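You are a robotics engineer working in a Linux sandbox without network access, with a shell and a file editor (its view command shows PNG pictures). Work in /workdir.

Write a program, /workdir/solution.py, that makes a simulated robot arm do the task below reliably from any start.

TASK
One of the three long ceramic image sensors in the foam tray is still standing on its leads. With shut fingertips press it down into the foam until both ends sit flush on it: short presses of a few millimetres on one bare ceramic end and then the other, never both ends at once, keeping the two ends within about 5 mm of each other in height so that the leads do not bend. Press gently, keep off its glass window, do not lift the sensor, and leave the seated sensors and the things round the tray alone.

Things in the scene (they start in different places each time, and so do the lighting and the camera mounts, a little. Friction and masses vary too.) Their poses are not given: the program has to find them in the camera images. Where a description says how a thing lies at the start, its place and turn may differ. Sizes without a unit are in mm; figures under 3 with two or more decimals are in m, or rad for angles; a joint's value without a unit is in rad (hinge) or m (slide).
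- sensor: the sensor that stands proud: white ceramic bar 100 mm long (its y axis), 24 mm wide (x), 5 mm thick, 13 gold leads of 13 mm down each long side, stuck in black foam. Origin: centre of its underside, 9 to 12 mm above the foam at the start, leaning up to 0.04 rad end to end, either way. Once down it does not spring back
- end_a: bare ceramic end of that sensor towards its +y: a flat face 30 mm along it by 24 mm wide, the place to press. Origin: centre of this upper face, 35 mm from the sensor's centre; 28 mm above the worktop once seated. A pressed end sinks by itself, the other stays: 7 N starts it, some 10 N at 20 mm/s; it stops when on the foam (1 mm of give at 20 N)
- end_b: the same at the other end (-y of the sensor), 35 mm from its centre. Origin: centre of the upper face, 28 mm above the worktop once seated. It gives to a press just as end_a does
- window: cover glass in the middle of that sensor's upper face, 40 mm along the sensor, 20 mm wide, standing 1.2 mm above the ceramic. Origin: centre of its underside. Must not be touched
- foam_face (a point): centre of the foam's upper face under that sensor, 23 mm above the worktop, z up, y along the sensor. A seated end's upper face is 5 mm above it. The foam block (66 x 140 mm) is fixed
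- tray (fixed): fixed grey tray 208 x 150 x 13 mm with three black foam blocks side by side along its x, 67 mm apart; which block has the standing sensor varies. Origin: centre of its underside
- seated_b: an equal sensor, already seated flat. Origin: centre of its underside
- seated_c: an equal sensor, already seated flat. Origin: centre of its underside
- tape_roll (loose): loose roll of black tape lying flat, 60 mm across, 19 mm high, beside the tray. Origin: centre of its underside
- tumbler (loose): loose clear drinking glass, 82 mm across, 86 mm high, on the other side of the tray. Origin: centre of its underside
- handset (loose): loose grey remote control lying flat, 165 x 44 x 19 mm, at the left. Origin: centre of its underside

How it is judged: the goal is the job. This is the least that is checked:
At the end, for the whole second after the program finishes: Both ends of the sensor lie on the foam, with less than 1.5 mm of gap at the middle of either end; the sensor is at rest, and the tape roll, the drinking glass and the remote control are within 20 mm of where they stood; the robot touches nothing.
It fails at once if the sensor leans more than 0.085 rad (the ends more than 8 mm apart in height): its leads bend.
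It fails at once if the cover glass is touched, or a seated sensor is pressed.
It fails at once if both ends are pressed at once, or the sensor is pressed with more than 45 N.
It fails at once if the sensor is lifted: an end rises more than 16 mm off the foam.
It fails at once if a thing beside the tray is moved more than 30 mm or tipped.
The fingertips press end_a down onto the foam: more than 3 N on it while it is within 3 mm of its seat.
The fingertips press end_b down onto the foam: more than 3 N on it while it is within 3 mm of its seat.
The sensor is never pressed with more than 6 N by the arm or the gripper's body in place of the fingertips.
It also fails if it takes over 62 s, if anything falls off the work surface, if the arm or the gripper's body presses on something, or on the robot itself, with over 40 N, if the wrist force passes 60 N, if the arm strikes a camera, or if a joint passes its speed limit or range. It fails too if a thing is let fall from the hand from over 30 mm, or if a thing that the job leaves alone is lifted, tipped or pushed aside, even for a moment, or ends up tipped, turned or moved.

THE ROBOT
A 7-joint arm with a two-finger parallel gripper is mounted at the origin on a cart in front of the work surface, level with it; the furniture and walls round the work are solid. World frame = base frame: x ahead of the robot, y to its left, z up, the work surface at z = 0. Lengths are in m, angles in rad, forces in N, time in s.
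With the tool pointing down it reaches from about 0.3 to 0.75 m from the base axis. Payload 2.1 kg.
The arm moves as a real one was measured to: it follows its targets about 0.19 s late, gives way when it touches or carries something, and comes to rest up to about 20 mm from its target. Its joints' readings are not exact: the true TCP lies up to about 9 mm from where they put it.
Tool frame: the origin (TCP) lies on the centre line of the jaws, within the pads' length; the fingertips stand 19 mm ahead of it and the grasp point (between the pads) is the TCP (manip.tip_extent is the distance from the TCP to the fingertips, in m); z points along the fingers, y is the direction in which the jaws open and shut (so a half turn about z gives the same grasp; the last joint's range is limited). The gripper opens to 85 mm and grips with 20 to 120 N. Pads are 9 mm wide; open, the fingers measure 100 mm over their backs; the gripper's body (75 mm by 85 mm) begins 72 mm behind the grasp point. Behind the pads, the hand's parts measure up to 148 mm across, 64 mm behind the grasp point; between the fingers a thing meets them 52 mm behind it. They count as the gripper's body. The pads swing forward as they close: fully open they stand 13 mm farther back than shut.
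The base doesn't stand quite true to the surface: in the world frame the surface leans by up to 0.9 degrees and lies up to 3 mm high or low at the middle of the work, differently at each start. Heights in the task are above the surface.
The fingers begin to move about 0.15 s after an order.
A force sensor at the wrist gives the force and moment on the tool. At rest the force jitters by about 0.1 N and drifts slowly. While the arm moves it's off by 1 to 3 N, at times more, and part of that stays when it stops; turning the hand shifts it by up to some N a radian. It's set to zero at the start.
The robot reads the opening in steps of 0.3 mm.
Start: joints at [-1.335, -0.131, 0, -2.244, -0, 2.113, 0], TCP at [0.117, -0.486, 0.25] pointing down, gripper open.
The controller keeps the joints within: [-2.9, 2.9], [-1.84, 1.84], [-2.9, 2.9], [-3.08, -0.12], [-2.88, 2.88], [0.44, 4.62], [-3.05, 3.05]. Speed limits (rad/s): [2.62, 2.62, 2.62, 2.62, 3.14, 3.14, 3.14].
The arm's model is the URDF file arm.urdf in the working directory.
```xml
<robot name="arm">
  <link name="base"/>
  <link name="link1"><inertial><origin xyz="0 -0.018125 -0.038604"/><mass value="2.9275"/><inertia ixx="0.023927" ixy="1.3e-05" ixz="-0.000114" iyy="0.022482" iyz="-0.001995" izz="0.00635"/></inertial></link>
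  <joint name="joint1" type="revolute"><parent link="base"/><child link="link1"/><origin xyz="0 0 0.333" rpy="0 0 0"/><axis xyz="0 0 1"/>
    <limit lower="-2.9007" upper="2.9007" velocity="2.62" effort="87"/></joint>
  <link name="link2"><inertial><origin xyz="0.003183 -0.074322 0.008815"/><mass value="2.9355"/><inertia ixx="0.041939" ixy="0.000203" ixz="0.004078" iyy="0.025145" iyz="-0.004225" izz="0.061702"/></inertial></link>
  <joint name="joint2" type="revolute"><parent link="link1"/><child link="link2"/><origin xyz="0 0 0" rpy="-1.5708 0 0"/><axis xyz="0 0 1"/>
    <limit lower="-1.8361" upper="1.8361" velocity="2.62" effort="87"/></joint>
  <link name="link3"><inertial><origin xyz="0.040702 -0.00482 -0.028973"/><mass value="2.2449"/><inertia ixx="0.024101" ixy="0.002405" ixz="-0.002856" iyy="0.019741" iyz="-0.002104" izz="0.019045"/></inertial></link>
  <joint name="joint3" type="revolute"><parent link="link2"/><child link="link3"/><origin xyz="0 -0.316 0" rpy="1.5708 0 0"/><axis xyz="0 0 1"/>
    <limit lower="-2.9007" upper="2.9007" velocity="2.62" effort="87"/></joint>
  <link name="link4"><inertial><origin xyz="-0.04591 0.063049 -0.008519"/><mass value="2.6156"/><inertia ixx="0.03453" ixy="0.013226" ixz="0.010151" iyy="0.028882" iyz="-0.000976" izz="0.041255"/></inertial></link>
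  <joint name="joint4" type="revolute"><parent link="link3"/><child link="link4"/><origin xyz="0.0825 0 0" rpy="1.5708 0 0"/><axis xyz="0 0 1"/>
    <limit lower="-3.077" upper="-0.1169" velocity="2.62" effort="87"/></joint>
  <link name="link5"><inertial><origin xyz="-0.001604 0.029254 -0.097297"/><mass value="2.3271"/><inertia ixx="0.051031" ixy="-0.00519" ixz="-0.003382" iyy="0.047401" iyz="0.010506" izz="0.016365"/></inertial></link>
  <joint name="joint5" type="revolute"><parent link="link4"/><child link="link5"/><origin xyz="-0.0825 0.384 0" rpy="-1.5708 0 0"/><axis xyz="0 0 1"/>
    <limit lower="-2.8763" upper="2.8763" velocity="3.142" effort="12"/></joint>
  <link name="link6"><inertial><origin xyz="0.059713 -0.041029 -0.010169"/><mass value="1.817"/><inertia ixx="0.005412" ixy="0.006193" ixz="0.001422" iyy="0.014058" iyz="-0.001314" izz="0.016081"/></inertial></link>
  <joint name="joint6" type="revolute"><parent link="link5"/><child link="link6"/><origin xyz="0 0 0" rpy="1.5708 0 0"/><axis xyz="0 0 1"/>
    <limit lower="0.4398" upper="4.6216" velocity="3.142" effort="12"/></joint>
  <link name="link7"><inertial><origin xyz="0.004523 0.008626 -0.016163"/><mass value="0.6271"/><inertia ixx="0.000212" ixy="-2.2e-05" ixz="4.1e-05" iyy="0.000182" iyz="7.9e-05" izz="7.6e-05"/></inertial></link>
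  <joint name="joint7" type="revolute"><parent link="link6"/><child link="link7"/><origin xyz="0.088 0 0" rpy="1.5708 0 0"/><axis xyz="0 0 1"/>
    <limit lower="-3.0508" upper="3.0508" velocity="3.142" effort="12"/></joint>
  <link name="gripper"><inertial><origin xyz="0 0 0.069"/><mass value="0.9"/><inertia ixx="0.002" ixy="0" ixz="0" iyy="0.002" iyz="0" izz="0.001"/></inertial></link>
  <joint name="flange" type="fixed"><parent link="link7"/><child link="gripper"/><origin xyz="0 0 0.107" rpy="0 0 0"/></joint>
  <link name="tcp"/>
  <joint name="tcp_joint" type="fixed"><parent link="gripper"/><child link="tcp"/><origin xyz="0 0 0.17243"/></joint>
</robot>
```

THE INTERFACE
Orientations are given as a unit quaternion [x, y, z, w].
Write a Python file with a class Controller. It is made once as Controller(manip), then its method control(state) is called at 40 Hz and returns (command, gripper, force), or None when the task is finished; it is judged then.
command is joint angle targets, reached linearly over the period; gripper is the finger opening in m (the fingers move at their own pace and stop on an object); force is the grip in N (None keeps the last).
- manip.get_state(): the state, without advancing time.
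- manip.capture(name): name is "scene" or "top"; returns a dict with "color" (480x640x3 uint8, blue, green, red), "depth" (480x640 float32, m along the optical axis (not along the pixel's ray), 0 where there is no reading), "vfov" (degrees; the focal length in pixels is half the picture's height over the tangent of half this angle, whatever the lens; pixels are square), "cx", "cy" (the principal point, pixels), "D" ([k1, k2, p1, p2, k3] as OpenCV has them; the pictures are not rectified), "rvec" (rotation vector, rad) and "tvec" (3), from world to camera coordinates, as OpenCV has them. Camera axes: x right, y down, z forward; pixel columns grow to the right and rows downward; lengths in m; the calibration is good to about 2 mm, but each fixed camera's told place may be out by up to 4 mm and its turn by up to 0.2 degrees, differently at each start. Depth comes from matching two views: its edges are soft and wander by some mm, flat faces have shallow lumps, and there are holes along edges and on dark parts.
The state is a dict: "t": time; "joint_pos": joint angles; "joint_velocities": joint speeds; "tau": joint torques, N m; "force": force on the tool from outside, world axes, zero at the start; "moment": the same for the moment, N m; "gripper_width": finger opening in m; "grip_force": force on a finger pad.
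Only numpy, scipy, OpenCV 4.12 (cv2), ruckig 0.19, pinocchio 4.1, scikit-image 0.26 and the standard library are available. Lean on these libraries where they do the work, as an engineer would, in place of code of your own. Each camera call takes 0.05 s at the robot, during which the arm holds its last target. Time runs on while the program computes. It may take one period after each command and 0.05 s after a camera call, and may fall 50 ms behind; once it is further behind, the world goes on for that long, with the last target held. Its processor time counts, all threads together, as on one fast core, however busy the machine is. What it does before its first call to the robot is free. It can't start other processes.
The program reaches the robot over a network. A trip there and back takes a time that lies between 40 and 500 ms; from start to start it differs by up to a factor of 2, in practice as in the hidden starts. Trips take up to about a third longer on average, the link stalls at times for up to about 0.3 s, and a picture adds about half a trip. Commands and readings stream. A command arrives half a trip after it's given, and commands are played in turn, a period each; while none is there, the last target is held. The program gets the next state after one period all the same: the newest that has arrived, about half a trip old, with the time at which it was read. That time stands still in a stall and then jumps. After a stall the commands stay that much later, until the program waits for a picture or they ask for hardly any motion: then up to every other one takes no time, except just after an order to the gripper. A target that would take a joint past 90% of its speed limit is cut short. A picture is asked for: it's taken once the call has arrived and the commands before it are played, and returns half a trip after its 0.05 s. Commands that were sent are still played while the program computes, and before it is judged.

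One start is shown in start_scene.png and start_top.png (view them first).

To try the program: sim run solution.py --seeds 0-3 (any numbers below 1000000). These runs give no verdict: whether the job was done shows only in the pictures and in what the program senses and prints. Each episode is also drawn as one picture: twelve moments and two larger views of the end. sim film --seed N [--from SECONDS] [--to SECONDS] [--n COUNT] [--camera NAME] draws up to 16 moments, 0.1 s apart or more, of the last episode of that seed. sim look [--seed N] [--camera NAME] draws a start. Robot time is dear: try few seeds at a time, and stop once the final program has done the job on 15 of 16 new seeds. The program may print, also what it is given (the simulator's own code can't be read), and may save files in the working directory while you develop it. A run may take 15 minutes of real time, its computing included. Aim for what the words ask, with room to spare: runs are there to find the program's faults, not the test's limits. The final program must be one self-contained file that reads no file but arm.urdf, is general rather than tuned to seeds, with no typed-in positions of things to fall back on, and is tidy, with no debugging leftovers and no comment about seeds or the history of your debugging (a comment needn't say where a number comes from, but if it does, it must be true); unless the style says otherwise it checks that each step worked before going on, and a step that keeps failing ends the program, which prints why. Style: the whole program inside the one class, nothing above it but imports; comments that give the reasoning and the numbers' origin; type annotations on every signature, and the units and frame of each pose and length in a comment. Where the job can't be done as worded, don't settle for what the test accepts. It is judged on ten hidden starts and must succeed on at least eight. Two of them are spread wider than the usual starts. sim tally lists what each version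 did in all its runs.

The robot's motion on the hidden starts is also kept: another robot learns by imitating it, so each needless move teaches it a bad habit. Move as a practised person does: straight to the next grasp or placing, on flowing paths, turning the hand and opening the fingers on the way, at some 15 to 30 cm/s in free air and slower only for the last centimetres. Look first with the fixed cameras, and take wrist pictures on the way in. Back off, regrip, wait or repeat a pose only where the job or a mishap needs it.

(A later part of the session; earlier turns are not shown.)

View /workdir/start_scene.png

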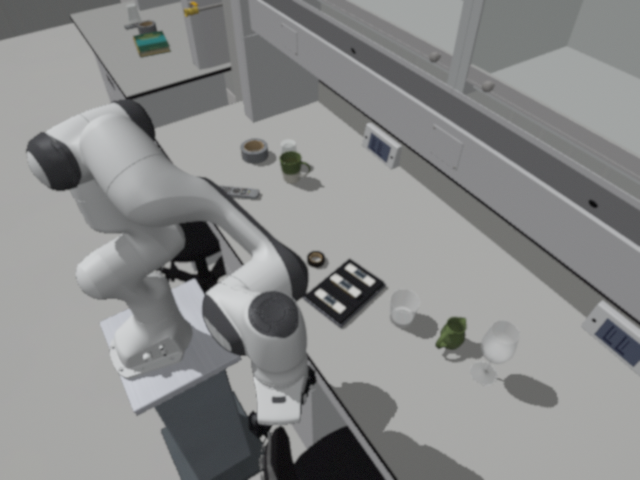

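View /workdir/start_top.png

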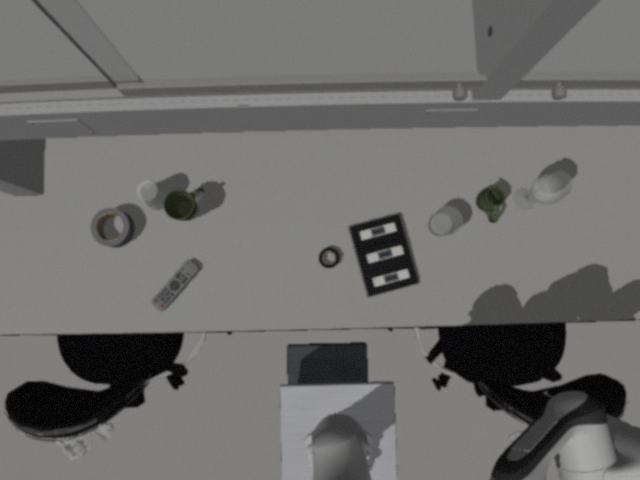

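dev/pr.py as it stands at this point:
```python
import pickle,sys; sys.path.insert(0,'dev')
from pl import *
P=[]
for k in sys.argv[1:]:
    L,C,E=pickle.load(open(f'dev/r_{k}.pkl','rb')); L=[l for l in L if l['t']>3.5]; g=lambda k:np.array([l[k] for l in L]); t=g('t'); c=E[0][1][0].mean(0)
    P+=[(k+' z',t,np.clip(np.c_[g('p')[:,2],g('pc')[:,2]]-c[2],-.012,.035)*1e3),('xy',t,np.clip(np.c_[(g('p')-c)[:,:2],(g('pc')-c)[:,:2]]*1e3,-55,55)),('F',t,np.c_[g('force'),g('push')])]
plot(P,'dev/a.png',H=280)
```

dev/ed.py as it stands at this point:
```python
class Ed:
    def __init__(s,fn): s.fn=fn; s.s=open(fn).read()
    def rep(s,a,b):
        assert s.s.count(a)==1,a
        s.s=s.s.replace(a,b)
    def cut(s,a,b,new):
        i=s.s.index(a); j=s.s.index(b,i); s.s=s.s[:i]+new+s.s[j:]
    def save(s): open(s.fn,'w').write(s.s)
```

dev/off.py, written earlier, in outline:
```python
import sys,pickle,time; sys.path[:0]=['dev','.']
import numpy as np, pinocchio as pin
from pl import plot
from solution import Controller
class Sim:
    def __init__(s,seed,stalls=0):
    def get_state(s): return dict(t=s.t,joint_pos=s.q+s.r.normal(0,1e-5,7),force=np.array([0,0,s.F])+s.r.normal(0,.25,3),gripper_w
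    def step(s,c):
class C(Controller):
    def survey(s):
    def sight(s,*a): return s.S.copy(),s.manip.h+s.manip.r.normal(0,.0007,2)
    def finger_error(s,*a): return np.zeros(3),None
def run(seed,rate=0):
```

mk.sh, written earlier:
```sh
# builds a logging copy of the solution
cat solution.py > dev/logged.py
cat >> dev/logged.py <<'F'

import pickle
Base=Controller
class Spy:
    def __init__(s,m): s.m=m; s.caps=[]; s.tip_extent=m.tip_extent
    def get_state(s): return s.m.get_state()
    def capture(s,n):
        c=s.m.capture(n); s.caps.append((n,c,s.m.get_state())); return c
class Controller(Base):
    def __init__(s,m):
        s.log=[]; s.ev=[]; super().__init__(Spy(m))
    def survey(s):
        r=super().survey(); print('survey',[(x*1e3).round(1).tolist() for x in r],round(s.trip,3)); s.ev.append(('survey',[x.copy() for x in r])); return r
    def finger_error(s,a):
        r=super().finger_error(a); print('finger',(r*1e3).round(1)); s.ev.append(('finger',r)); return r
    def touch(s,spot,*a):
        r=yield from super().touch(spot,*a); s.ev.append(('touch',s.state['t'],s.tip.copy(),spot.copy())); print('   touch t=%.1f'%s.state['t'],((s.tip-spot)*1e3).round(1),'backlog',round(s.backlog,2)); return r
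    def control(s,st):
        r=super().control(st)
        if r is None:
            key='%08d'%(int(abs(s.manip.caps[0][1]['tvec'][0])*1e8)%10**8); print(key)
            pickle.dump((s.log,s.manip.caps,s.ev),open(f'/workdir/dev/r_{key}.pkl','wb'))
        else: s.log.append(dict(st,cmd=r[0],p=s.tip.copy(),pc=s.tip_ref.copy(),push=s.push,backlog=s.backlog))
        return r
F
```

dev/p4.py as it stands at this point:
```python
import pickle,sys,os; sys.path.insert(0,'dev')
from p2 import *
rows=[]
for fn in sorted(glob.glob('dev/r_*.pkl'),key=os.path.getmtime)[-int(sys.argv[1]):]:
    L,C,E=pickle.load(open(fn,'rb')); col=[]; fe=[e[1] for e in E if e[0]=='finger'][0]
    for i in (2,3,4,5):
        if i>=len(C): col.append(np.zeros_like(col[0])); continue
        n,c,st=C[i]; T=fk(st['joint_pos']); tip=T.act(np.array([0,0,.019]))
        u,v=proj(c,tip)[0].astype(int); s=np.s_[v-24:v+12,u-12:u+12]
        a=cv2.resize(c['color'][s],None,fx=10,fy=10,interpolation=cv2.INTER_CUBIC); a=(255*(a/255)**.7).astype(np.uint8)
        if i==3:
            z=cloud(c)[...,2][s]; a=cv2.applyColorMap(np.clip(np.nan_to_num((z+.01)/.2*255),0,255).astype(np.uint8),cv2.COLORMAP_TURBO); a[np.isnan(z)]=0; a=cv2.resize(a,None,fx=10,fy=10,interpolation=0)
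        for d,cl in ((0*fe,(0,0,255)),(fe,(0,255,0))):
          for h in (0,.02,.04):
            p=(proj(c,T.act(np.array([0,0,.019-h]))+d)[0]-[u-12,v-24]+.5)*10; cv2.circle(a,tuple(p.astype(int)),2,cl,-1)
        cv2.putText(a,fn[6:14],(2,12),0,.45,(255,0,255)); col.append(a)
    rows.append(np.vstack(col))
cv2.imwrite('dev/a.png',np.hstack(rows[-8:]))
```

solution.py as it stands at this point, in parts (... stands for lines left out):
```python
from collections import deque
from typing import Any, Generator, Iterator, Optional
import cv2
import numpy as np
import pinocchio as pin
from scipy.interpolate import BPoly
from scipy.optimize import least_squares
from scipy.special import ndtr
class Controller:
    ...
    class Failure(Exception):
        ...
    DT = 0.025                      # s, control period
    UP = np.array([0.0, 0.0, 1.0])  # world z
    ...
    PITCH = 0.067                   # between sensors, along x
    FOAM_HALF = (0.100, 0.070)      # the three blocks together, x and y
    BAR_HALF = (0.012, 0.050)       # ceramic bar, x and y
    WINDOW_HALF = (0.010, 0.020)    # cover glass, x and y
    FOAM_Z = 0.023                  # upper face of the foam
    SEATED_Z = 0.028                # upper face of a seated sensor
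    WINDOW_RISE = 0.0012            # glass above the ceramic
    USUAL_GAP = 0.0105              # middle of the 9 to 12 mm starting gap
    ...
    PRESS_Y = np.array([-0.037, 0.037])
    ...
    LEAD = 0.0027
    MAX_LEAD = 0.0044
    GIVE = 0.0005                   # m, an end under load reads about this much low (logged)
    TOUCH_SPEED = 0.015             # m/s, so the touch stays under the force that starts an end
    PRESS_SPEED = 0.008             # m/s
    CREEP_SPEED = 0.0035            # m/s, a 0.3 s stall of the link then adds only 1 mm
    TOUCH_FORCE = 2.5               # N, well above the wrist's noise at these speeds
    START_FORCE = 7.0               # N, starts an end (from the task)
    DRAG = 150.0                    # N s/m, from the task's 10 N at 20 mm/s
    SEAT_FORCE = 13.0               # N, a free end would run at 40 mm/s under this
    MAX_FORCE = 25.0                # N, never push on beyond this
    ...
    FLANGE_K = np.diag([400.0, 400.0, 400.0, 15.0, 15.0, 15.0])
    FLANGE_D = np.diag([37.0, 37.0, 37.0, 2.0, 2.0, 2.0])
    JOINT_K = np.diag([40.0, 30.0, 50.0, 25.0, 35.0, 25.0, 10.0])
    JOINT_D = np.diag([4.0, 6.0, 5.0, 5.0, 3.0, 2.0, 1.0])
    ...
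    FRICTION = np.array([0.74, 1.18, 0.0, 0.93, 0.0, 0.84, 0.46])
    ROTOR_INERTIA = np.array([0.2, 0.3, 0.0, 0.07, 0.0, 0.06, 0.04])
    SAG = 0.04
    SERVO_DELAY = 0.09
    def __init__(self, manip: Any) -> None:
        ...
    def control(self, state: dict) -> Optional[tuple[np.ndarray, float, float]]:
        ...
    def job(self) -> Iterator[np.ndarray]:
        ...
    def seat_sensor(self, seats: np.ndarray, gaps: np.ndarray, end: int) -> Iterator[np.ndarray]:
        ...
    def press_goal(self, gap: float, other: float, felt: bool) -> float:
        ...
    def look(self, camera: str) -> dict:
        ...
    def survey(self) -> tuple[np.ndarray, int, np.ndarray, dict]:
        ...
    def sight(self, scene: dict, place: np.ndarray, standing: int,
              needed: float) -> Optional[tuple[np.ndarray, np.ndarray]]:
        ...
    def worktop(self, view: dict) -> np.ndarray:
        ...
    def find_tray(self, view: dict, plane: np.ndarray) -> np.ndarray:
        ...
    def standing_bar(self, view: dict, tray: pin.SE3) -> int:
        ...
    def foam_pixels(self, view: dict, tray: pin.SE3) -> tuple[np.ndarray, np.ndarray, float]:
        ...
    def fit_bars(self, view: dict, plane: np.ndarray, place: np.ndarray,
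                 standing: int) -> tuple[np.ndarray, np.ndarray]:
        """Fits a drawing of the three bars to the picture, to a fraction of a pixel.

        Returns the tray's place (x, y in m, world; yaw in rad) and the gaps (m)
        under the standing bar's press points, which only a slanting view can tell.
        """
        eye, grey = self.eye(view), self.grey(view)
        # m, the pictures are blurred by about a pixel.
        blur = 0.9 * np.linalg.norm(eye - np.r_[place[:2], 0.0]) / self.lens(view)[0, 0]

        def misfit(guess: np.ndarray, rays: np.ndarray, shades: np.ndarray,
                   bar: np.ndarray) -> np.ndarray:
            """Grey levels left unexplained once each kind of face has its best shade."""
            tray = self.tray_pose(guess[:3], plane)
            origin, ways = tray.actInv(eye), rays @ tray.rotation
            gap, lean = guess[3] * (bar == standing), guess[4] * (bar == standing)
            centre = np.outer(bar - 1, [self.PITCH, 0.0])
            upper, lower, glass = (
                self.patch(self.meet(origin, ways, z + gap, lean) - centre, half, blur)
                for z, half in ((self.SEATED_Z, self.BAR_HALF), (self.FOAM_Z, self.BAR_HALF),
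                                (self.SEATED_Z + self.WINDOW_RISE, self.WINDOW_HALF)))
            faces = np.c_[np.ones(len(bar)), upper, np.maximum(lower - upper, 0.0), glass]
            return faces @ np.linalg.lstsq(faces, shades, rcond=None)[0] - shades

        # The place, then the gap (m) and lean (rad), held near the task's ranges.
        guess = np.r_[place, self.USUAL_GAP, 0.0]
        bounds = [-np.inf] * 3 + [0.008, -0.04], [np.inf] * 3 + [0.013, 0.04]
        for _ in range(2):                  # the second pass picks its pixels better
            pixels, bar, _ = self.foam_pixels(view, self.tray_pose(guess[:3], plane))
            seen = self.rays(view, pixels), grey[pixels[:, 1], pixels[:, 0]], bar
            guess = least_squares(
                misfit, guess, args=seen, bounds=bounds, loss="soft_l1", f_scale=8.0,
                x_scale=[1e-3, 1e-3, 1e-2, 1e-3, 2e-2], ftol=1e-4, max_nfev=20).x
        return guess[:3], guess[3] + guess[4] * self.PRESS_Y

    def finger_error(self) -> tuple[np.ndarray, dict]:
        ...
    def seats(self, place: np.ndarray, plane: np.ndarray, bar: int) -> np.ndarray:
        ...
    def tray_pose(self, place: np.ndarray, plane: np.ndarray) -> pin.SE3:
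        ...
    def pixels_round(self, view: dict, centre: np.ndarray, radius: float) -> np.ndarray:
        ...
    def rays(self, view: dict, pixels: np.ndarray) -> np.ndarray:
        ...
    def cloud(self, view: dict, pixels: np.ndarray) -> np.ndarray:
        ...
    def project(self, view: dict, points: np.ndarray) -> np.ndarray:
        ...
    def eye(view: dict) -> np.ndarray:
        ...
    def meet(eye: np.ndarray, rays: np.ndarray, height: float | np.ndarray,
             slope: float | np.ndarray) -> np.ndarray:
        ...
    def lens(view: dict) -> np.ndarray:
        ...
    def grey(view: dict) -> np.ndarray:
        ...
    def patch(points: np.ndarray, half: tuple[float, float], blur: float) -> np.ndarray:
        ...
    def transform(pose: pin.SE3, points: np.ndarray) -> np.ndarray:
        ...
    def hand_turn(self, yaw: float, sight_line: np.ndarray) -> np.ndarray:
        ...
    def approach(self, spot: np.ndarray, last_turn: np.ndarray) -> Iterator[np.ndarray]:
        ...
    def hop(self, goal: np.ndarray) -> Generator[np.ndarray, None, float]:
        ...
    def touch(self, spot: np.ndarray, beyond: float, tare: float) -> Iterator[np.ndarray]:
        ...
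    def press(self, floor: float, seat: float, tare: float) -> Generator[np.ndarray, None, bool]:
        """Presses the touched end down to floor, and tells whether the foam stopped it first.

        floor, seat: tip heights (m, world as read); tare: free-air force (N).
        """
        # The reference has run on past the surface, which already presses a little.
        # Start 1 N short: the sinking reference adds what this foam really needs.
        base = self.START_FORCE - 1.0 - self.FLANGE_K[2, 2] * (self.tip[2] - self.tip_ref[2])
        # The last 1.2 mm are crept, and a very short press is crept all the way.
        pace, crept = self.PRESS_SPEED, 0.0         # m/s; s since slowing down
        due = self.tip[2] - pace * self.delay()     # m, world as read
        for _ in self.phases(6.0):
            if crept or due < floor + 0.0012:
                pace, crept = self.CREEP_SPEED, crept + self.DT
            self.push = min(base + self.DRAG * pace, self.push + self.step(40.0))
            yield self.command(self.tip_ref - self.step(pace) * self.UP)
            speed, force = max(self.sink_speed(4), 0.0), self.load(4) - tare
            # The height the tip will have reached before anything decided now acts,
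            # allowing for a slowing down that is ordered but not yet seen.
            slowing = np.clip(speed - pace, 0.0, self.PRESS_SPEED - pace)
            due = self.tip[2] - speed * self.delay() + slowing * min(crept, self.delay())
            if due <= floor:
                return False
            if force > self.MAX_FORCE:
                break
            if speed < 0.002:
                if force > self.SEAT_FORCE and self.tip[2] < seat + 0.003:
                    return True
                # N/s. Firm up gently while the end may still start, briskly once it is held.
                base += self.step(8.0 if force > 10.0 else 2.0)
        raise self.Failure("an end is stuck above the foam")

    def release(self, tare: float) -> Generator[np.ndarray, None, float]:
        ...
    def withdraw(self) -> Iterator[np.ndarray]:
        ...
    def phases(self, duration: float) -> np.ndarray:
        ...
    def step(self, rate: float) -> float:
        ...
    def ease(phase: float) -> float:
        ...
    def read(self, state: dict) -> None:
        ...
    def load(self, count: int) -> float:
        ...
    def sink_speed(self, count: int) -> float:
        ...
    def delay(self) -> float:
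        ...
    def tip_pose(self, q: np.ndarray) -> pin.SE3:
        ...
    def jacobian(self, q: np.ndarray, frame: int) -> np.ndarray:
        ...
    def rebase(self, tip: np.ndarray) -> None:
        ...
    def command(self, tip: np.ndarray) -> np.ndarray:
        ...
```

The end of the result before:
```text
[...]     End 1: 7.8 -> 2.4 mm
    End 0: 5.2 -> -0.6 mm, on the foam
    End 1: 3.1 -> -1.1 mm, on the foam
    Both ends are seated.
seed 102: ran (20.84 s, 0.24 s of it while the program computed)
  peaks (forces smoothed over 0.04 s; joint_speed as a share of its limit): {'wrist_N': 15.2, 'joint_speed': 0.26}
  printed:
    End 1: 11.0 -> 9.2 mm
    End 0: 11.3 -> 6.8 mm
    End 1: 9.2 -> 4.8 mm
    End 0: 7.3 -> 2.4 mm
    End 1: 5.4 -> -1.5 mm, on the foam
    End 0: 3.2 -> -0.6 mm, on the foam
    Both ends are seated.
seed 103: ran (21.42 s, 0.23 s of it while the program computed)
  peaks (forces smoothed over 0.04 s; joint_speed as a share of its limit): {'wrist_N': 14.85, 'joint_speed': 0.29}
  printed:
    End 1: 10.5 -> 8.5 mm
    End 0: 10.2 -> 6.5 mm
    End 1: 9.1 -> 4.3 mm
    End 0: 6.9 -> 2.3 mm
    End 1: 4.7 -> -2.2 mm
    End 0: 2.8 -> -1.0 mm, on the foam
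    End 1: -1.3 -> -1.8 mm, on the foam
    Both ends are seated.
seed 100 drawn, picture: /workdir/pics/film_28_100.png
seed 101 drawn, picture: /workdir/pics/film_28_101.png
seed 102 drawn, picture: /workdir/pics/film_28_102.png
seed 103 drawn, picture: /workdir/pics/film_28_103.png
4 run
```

```bash
cd /workdir; sh dev/mk.sh; sim run dev/logged.py --seeds 103 | tee dev/o.txt; python3 dev/pr.py $(grep -E '^ +[0-9]{8}$' dev/o.txt)
```

View /workdir/dev/a.png

```text
seed 103: ran (21.69 s, 0.29 s of it while the program computed)
  peaks (forces smoothed over 0.04 s; joint_speed as a share of its limit): {'wrist_N': 15.31, 'joint_speed': 0.29}
  printed:
    survey [0.52  0.011 0.285] 0 0.056
    sight None
    finger [-6.5 -4.5  0. ]
    sight [array([ -1.5, -13. ,  -1.3]), array([10.5,  9.7])]
       touch t=5.5 [ 1.1 -0.4  4.3] backlog 0.0
    End 1: 10.5 -> 8.4 mm
       touch t=7.5 [ 1.2 -0.7 -0.5] backlog 0.0
    End 0: 10.2 -> 6.5 mm
       touch t=9.2 [-0.  -0.5  0.3] backlog 0.0
    End 1: 9.0 -> 4.3 mm
       touch t=11.0 [ 0.8 -0.8  0.4] backlog 0.0
    End 0: 6.9 -> 2.2 mm
       touch t=12.9 [-0.1 -0.5  0.4] backlog 0.0
    End 1: 4.7 -> -2.2 mm
       touch t=16.3 [ 0.8 -0.8  0.6] backlog 0.0
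    End 0: 2.8 -> -1.0 mm, on the foam
       touch t=18.4 [-0.  -0.5  1. ] backlog 0.0
    End 1: -1.2 -> -2.0 mm, on the foam
    Both ends are seated.
    05637374
seed 103 drawn, picture: /workdir/pics/film_29_103.png
1 run
```

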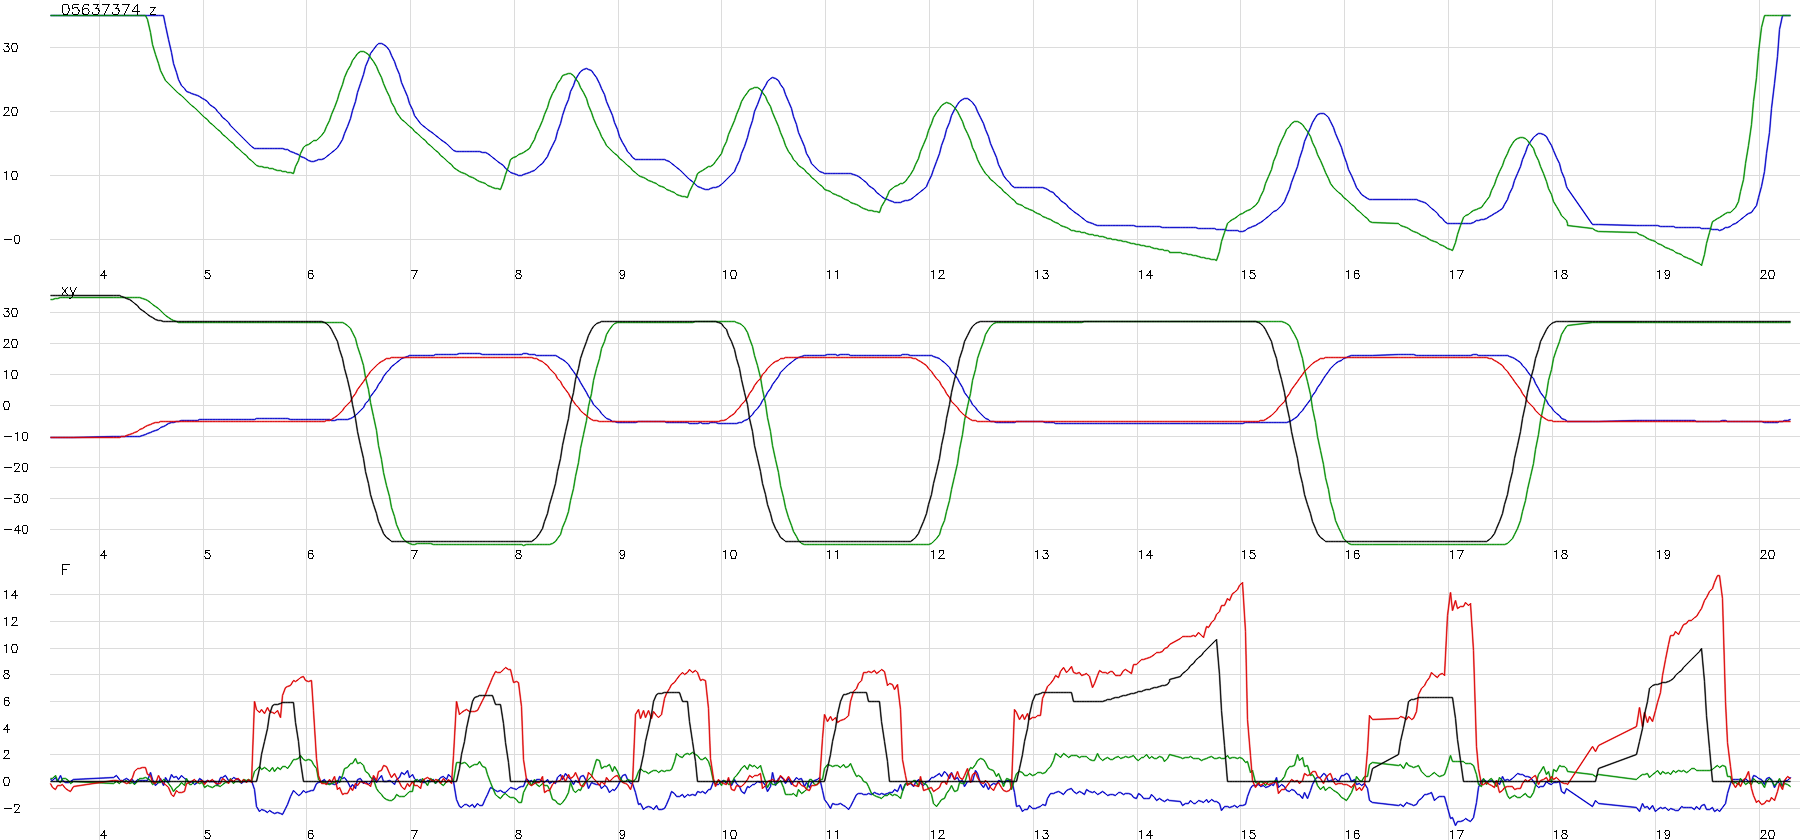

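```bash
cd /workdir; PYTHONPATH=dev python3 - <<'E'
from ed import *
e=Ed('solution.py')
e.rep('''            if due <= floor:
                return False
''','''            # An end that the foam holds still gives a little, which is not sinking.
            held = force > 10.0 and speed < 0.002
            if due <= floor - 2 * self.GIVE * held:
                return False
''')
e.rep('''            if speed < 0.002:
                if force > self.SEAT_FORCE and self.tip[2] < seat + 0.003:
                    return True
''','''            if held and force > self.SEAT_FORCE and self.tip[2] < seat + 0.003:
                return True
            if speed < 0.002:
''')
e.rep("8.0 if force > 10.0 else 2.0","8.0 if held else 2.0")
e.save()
E
cat > dev/basin.py <<'E'
import sys,glob; sys.path[:0]=['dev','.']
from off import *
c=Controller(Sim(0))
for f in glob.glob('dev/r_*.pkl'):
    L,C,E=pickle.load(open(f,'rb')); top=C[0][1]; pl=c.worktop(top); p=c.find_tray(top,pl); st=c.standing_bar(top,c.tray_pose(p,pl)); p,_=c.fit_bars(top,pl,p,st)
    v=C[3][1]; pl=c.worktop(v); q,_=c.fit_bars(v,pl,p,st); q1,_=c.fit_bars(C[1][1],pl,p,st)
    print(f,((q-p)*1e3).round(1),'vs start',((q-q1)[:2]*1e3).round(1),round(c.foam_pixels(C[1][1],c.tray_pose(p,pl))[2],2),[round(float(np.linalg.norm((c.fit_bars(v,pl,q+[.02*np.cos(a),.02*np.sin(a),0],st)[0]-q)[:2]))*1e3,1) for a in np.arange(8)*np.pi/4])
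E
OMP_NUM_THREADS=1 python3 dev/basin.py
```

```text
dev/r_04254464.pkl [-0.6  0.6 -3.7] vs start [-0.3 -0.4] 0.92 [32.3, 0.0, 0.0, 0.0, 38.4, 0.1, 0.1, 0.1]
dev/r_07796191.pkl [-4.3  8.2  5.3] vs start [0.3 1.9] 1.0 [38.4, 32.6, 32.7, 32.6, 40.6, 0.4, 0.3, 46.2]
dev/r_05615423.pkl [ 2.9 -1.  -2. ] vs start [-0.8 -2.2] 1.0 [24.8, 0.0, 0.0, 30.9, 0.0, 0.0, 0.0, 0.0]
dev/r_06966301.pkl [ 0.4  0.7 14.2] vs start [0.5 0.2] 1.0 [32.2, 0.1, 0.1, 32.5, 38.1, 0.1, 0.1, 36.9]
dev/r_07074922.pkl [  2.9   3.  -10.2] vs start [ 0.1 -2. ] 1.0 [0.1, 0.1, 0.0, 0.0, 31.0, 0.0, 0.0, 0.0]
dev/r_05637374.pkl [ -1.4 -13.3  -2.7] vs start [0.2 0.2] 0.69 [26.0, 29.5, 0.0, 0.0, 0.0, 0.0, 0.0, 0.0]
dev/r_06525677.pkl [ 5.8 -1.7  8. ] vs start [ 0. -0.] 1.0 [37.4, 28.9, 0.0, 0.0, 0.0, 0.1, 0.1, 0.1]
dev/r_07332239.pkl [-5.3  3.1  7.6] vs start [-0.  -0.2] 0.77 [37.8, 31.5, 0.0, 0.0, 0.0, 0.0, 0.0, 0.0]
dev/r_07382451.pkl [-5.  -0.8  7.8] vs start [-0.2 -0.1] 1.0 [42.2, 0.1, 0.0, 32.9, 36.2, 0.1, 0.1, 52.3]
dev/r_04762533.pkl [-1.3  0.3 12.6] vs start [-0.5 -1.8] 0.48 [28.2, 0.0, 0.0, 29.7, 30.4, 0.1, 0.1, 0.0]
dev/r_06788158.pkl [7.  1.9 3.6] vs start [-0.3  0.1] 0.54 [0.1, 23.7, 0.2, 0.1, 0.0, 0.1, 0.1, 0.1]
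dev/r_06977844.pkl [ 3.3  2.6 11. ] vs start [-0.8 -1. ] 0.82 [33.2, 0.3, 0.3, 29.6, 34.5, 0.0, 0.0, 32.7]
```

```bash
cd /workdir; grep -n "held" solution.py; PYTHONPATH=dev python3 - <<'E'
from ed import *
e=Ed('solution.py')
e.cut("        # The place, then the gap (m)","        return guess[:3]",'''        def evidence(guess: np.ndarray) -> tuple[np.ndarray, np.ndarray, np.ndarray]:
            """The rays (world), shades and bars of the pixels to fit to."""
            pixels, bar, _ = self.foam_pixels(view, self.tray_pose(guess[:3], plane))
            return self.rays(view, pixels), grey[pixels[:, 1], pixels[:, 0]], bar

        # The place, then the gap (m) and lean (rad), held near the task's ranges.
        guess = np.r_[place, self.USUAL_GAP, 0.0]
        bounds = [-np.inf] * 3 + [0.008, -0.04], [np.inf] * 3 + [0.013, 0.04]
        # Two cameras can differ by more than half a bar's width, so search coarsely first.
        shifts, seen = np.linspace(-0.016, 0.016, 5), evidence(guess)   # m, world
        guess = min((guess + [dx, dy, 0.0, 0.0, 0.0] for dx in shifts for dy in shifts),
                    key=lambda shifted: np.abs(misfit(shifted, *seen)).sum())
        for _ in range(2):                  # the second pass picks its pixels better
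            guess = least_squares(
                misfit, guess, args=evidence(guess), bounds=bounds, loss="soft_l1", f_scale=8.0,
                x_scale=[1e-3, 1e-3, 1e-2, 1e-3, 2e-2], ftol=1e-4, max_nfev=20).x
''')
e.rep('''        guess = min((guess + [dx, dy, 0.0, 0.0, 0.0] for dx in shifts for dy in shifts),
                    key=lambda shifted: np.abs(misfit(shifted, *seen)).sum())
''','''        starts = [guess + [dx, dy, 0.0, 0.0, 0.0] for dx in shifts for dy in shifts]
        guess = starts[np.argmin([np.abs(misfit(start, *seen)).sum() for start in starts])]
''')
e.save()
E
export OMP_NUM_THREADS=1; python3 dev/basin.py; python3 dev/off.py 0 6 .1 | awk '/^End/{n++} /^Stop/{print} /^seed/{print $0, n; n=0}'
```

```text
334:        # The place, then the gap (m) and lean (rad), held near the task's ranges.
529:            held = force > 10.0 and speed < 0.002
530:            if due <= floor - 2 * self.GIVE * held:
534:            if held and force > self.SEAT_FORCE and self.tip[2] < seat + 0.003:
537:                # N/s. Firm up gently while the end may still start, briskly once it is held.
538:                base += self.step(8.0 if held else 2.0)
542:        """Takes the load off, for under a held target the sprung arm would press on.
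dev/r_04254464.pkl [-0.6  0.6 -3.7] vs start [-0.3 -0.4] 0.92 [0.0, 0.0, 0.0, 0.0, 0.0, 0.0, 0.0, 0.0]
dev/r_07796191.pkl [-4.3  8.2  5.3] vs start [0.3 1.9] 1.0 [0.1, 38.3, 49.3, 38.7, 0.0, 0.0, 0.1, 0.0]
dev/r_05615423.pkl [ 2.9 -1.  -2. ] vs start [-0.8 -2.2] 1.0 [0.0, 0.0, 0.0, 0.0, 0.0, 0.0, 0.0, 0.0]
dev/r_06966301.pkl [ 0.4  0.7 14.2] vs start [0.5 0.2] 1.0 [0.0, 0.1, 0.0, 0.1, 0.1, 0.0, 0.1, 0.0]
dev/r_07074922.pkl [  2.9   3.  -10.2] vs start [ 0.1 -2. ] 1.0 [0.1, 0.1, 0.0, 0.1, 0.1, 0.1, 0.1, 0.1]
dev/r_05637374.pkl [ -1.4 -13.3  -2.4] vs start [0.2 0.2] 0.69 [0.0, 0.0, 0.0, 34.6, 0.0, 0.0, 0.0, 0.0]
dev/r_06525677.pkl [ 5.8 -1.7  7.9] vs start [ 0. -0.] 1.0 [0.0, 0.0, 0.0, 0.0, 0.0, 0.0, 0.0, 0.0]
dev/r_07332239.pkl [-5.3  3.1  7.6] vs start [-0.  -0.2] 0.77 [0.0, 0.0, 0.0, 31.7, 0.0, 0.0, 0.0, 0.0]
dev/r_07382451.pkl [-5.  -0.8  7.6] vs start [-0.2 -0.1] 1.0 [0.0, 0.0, 0.0, 0.0, 0.0, 0.0, 0.0, 0.0]
dev/r_04762533.pkl [-1.3  0.3 12.6] vs start [-0.5 -1.8] 0.48 [0.0, 0.0, 0.0, 0.0, 0.0, 0.0, 0.1, 0.0]
dev/r_06788158.pkl [7.  1.9 3.3] vs start [-0.3  0. ] 0.54 [0.0, 0.0, 0.1, 0.0, 0.1, 0.1, 0.0, 0.1]
dev/r_06977844.pkl [ 3.3  2.6 11. ] vs start [-0.8 -1. ] 0.82 [0.0, 0.0, 0.0, 0.0, 0.0, 0.0, 0.0, 0.0]
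seed 0 T 20.8 F0 7.7 maxlean 2.8 F 15.5 clear 7.7 h [-0.4 -0.4] 6
seed 1 T 19.0 F0 6.7 maxlean 3.8 F 15.4 clear 8.2 h [-0.4 -0.4] 5
seed 2 T 17.9 F0 5.7 maxlean 2.7 F 15.6 clear 8.9 h [-0.5 -0.5] 5
seed 3 T 16.6 F0 6.0 maxlean 4.0 F 15.3 clear 8.1 h [-0.4 -0.5] 5
seed 4 T 19.0 F0 6.0 maxlean 2.8 F 15.5 clear 7.3 h [-0.5 -0.4] 6
seed 5 T 20.3 F0 5.6 maxlean 3.6 F 17.6 clear 10.1 h [-0.6 -0.5] 6
```

```bash
cd /workdir; md5sum solution.py; : > dev/final.txt; for r in 200-203 204-207 208-211 212-215; do sim run solution.py --seeds $r > dev/o.txt; cat dev/o.txt >> dev/final.txt; [ $(grep -c "Both ends" dev/o.txt) = 4 ] || break; done; sed 's/peaks (.*limit)://' dev/final.txt
```

```text
eb3aff2aaf5d09619b24a444e500513a  solution.py
seed 200: ran (20.96 s, 0.3 s of it while the program computed)
   {'wrist_N': 15.49, 'joint_speed': 0.28}
  printed:
    End 1: 10.4 -> 8.4 mm
    End 0: 10.2 -> 6.2 mm
    End 1: 8.8 -> 4.3 mm
    End 0: 6.7 -> 2.2 mm
    End 1: 4.9 -> -1.6 mm, on the foam
    End 0: 2.9 -> -1.1 mm, on the foam
    Both ends are seated.
seed 201: ran (19.98 s, 0.32 s of it while the program computed)
   {'wrist_N': 15.64, 'joint_speed': 0.28}
  printed:
    End 1: 10.3 -> 7.1 mm
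    End 0: 9.8 -> 4.9 mm
    End 1: 6.8 -> 2.4 mm
    End 0: 5.3 -> -0.9 mm, on the foam
    End 1: 3.1 -> -1.6 mm, on the foam
    Both ends are seated.
seed 202: ran (19.91 s, 0.25 s of it while the program computed)
   {'wrist_N': 15.23, 'joint_speed': 0.32}
  printed:
    End 1: 10.5 -> 8.3 mm
    End 0: 11.3 -> 6.1 mm
    End 1: 7.8 -> 3.7 mm
    End 0: 6.5 -> 1.7 mm
    End 1: 4.0 -> -1.8 mm, on the foam
    End 0: 2.3 -> -1.0 mm, on the foam
    Both ends are seated.
seed 203: ran (21.34 s, 0.28 s of it while the program computed)
   {'wrist_N': 15.74, 'joint_speed': 0.26}
  printed:
    End 0: 10.2 -> 7.4 mm
    End 1: 8.8 -> 5.2 mm
    End 0: 8.4 -> 3.8 mm
    End 1: 5.6 -> 1.9 mm
    End 0: 4.4 -> -1.6 mm, on the foam
    End 1: 2.2 -> -1.9 mm, on the foam
    Both ends are seated.
seed 200 drawn, picture: /workdir/pics/film_33_200.png
seed 201 drawn, picture: /workdir/pics/film_33_201.png
seed 202 drawn, picture: /workdir/pics/film_33_202.png
seed 203 drawn, picture: /workdir/pics/film_33_203.png
4 run
seed 204: ran (18.12 s, 0.31 s of it while the program computed)
   {'wrist_N': 15.0, 'joint_speed': 0.33}
  printed:
    End 0: 11.3 -> 7.0 mm
    End 1: 10.2 -> 4.7 mm
    End 0: 7.6 -> 2.1 mm
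    End 1: 4.7 -> -0.4 mm, on the foam
    End 0: 3.0 -> -0.1 mm, on the foam
    Both ends are seated.
seed 205: ran (19.07 s, 0.33 s of it while the program computed)
   {'wrist_N': 15.3, 'joint_speed': 0.3}
  printed:
    End 0: 10.9 -> 8.3 mm
    End 1: 10.3 -> 6.5 mm
    End 0: 9.2 -> 4.2 mm
    End 1: 6.8 -> 2.1 mm
    End 0: 4.8 -> -0.4 mm, on the foam
    End 1: 2.4 -> -0.7 mm, on the foam
    Both ends are seated.
seed 206: ran (18.19 s, 0.3 s of it while the program computed)
   {'wrist_N': 15.04, 'joint_speed': 0.31}
  printed:
    End 1: 10.5 -> 8.5 mm
    End 0: 10.2 -> 6.1 mm
    End 1: 9.1 -> 3.8 mm
    End 0: 6.6 -> 1.9 mm
    End 1: 4.2 -> -0.6 mm, on the foam
    End 0: 2.4 -> 0.0 mm, on the foam
    Both ends are seated.
seed 207: ran (19.65 s, 0.3 s of it while the program computed)
   {'wrist_N': 15.44, 'joint_speed': 0.3}
  printed:
    End 1: 10.7 -> 9.2 mm
    End 0: 11.3 -> 6.6 mm
    End 1: 8.6 -> 4.5 mm
    End 0: 7.3 -> 2.3 mm
    End 1: 4.6 -> -0.5 mm, on the foam
    End 0: 3.2 -> -0.3 mm, on the foam
    Both ends are seated.
seed 204 drawn, picture: /workdir/pics/film_37_204.png
seed 205 drawn, picture: /workdir/pics/film_37_205.png
seed 206 drawn, picture: /workdir/pics/film_37_206.png
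seed 207 drawn, picture: /workdir/pics/film_37_207.png
4 run
seed 208: ran (20.63 s, 0.28 s of it while the program computed)
   {'wrist_N': 15.54, 'joint_speed': 0.29}
  printed:
    End 1: 10.5 -> 8.7 mm
    End 0: 10.4 -> 6.7 mm
    End 1: 9.3 -> 3.7 mm
    End 0: 7.2 -> 2.3 mm
    End 1: 4.3 -> -0.4 mm, on the foam
    End 0: 2.7 -> 0.3 mm, on the foam
    Both ends are seated.
seed 209: ran (20.92 s, 0.29 s of it while the program computed)
   {'wrist_N': 16.25, 'joint_speed': 0.31}
  printed:
    End 0: 10.4 -> 7.9 mm
    End 1: 10.7 -> 5.8 mm
    End 0: 8.1 -> 3.1 mm
    End 1: 6.1 -> 1.6 mm
    End 0: 3.7 -> 0.2 mm
    End 1: 1.7 -> -0.1 mm, on the foam
    End 0: 0.8 -> 0.3 mm, on the foam
    Both ends are seated.
seed 210: ran (20.42 s, 0.2 s of it while the program computed)
   {'wrist_N': 15.28, 'joint_speed': 0.26}
  printed:
    End 1: 10.5 -> 8.8 mm
    End 0: 11.5 -> 6.4 mm
    End 1: 8.1 -> 4.2 mm
    End 0: 7.0 -> 2.2 mm
    End 1: 4.6 -> -2.0 mm, on the foam
    End 0: 3.0 -> -1.2 mm, on the foam
    Both ends are seated.
seed 211: ran (19.79 s, 0.29 s of it while the program computed)
   {'wrist_N': 14.69, 'joint_speed': 0.33}
  printed:
    End 1: 10.5 -> 8.4 mm
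    End 0: 10.5 -> 6.2 mm
    End 1: 8.8 -> 4.2 mm
    End 0: 6.7 -> 2.1 mm
    End 1: 4.6 -> -2.4 mm, on the foam
    End 0: 2.7 -> -1.7 mm, on the foam
    Both ends are seated.
seed 208 drawn, picture: /workdir/pics/film_41_208.png
seed 209 drawn, picture: /workdir/pics/film_41_209.png
seed 210 drawn, picture: /workdir/pics/film_41_210.png
seed 211 drawn, picture: /workdir/pics/film_41_211.png
4 run
seed 212: ran (19.55 s, 0.27 s of it while the program computed)
   {'wrist_N': 14.55, 'joint_speed': 0.25}
  printed:
    End 1: 11.9 -> 8.6 mm
    End 0: 10.4 -> 6.2 mm
    End 1: 8.2 -> 3.9 mm
    End 0: 6.7 -> 2.2 mm
    End 1: 4.3 -> -1.4 mm, on the foam
    End 0: 2.7 -> -0.5 mm, on the foam
    Both ends are seated.
seed 213: ran (21.09 s, 0.28 s of it while the program computed)
   {'wrist_N': 15.26, 'joint_speed': 0.25}
  printed:
    End 0: 11.2 -> 8.9 mm
    End 1: 10.1 -> 6.5 mm
    End 0: 9.6 -> 4.2 mm
    End 1: 7.2 -> 1.8 mm
    End 0: 4.8 -> -0.9 mm, on the foam
    End 1: 2.5 -> -1.4 mm, on the foam
    Both ends are seated.
seed 214: ran (21.42 s, 0.29 s of it while the program computed)
   {'wrist_N': 16.32, 'joint_speed': 0.27}
  printed:
    End 1: 10.5 -> 8.1 mm
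    End 0: 11.4 -> 6.1 mm
    End 1: 7.6 -> 3.1 mm
    End 0: 6.5 -> 1.5 mm
    End 1: 3.3 -> -1.1 mm
    End 0: 1.9 -> -0.6 mm, on the foam
    End 1: -0.8 -> -1.5 mm, on the foam
    Both ends are seated.
seed 215: ran (20.31 s, 0.29 s of it while the program computed)
   {'wrist_N': 16.0, 'joint_speed': 0.23}
  printed:
    End 0: 10.4 -> 7.9 mm
    End 1: 8.8 -> 6.4 mm
    End 0: 9.4 -> 4.6 mm
    End 1: 6.6 -> 2.0 mm
    End 0: 5.4 -> -1.1 mm, on the foam
    End 1: 2.2 -> -1.6 mm, on the foam
    Both ends are seated.
seed 212 drawn, picture: /workdir/pics/film_45_212.png
seed 213 drawn, picture: /workdir/pics/film_45_213.png
seed 214 drawn, picture: /workdir/pics/film_45_214.png
seed 215 drawn, picture: /workdir/pics/film_45_215.png
4 run
```

```bash
cd /workdir; python3 - <<'E'
import cv2,glob,numpy as np
T=[]
for s in range(200,216):
    a=cv2.imread(glob.glob(f'pics/film_*_{s}.png')[0]); c=lambda x:cv2.resize(x[50:200,95:265],None,fx=1.4,fy=1.4,interpolation=cv2.INTER_CUBIC)
    t=np.hstack([c(a[:225,:300]),c(a[450:675,900:])]); cv2.putText(t,str(s),(4,16),0,.6,(0,0,255),2); T.append(t)
cv2.imwrite('dev/a.png',np.vstack([np.hstack(T[i:i+4]) for i in range(0,16,4)]))
E
sim tally; md5sum solution.py; awk 'length>100' solution.py; grep -n -i -e seed -e debug -e pickle solution.py
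```

View /workdir/dev/a.png

```text
version 1, dev/cap.py: 4 runs, on seeds 0-3; peak wrist force 0 N, highest fall 0 mm, largest shift of a thing to be left alone 0 mm
version 2, dev/exp1.py: 2 runs, on seeds 0-1; peak wrist force 9 N, highest fall 0 mm, largest shift of a thing to be left alone 0 mm
version 3, dev/logged.py: 2 runs, on seeds 0-1; peak wrist force 17 N, highest fall 0 mm, largest shift of a thing to be left alone 0 mm
version 4, dev/logged2.py: 6 runs, on seeds 2-7; peak wrist force 0 N, highest fall 0 mm, largest shift of a thing to be left alone 0 mm
version 5, dev/logged2.py: 1 runs, on seeds 7; peak wrist force 1 N, highest fall 0 mm, largest shift of a thing to be left alone 0 mm
version 6, dev/logged2.py: 6 runs, on seeds 2-7; peak wrist force 18 N, highest fall 0 mm, largest shift of a thing to be left alone 0 mm
version 7, dev/logged.py: 3 runs, on seeds 8-10; peak wrist force 16 N, highest fall 0 mm, largest shift of a thing to be left alone 0 mm
version 8, solution.py: 4 runs, on seeds 100-103; peak wrist force 15 N, highest fall 0 mm, largest shift of a thing to be left alone 0 mm
version 9, dev/logged.py: 1 runs, on seeds 103; peak wrist force 15 N, highest fall 0 mm, largest shift of a thing to be left alone 0 mm
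version 10, solution.py as it stands: 16 runs, on seeds 200-215; peak wrist force 16 N, highest fall 0 mm, largest shift of a thing to be left alone 0 mm
eb3aff2aaf5d09619b24a444e500513a  solution.py
```

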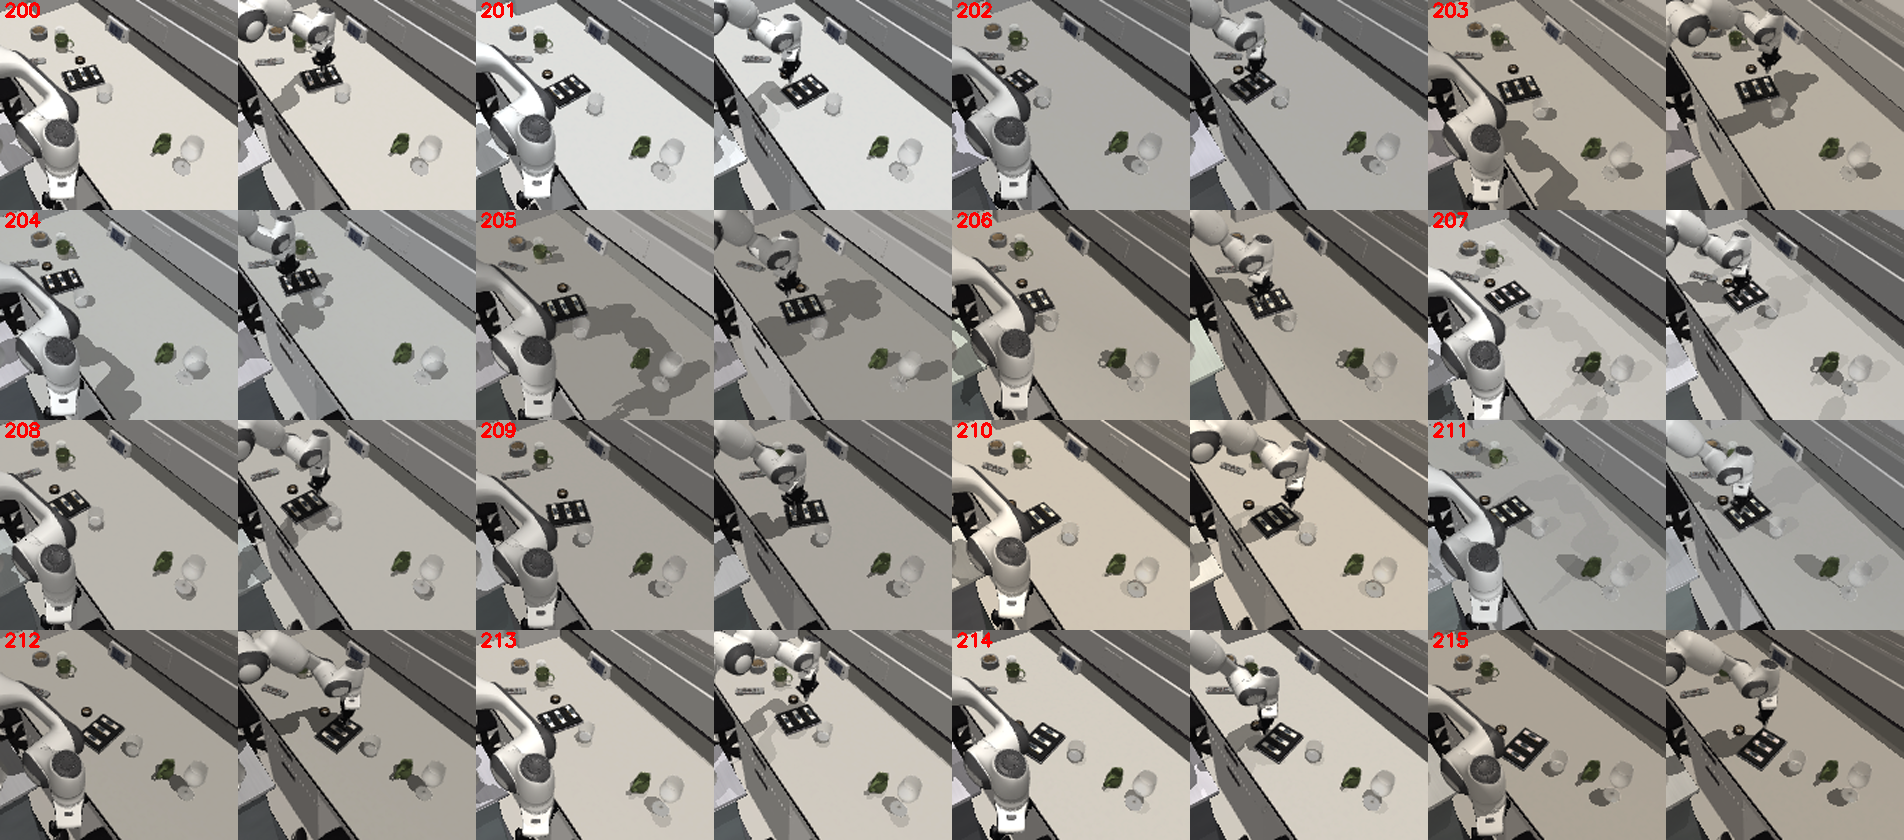

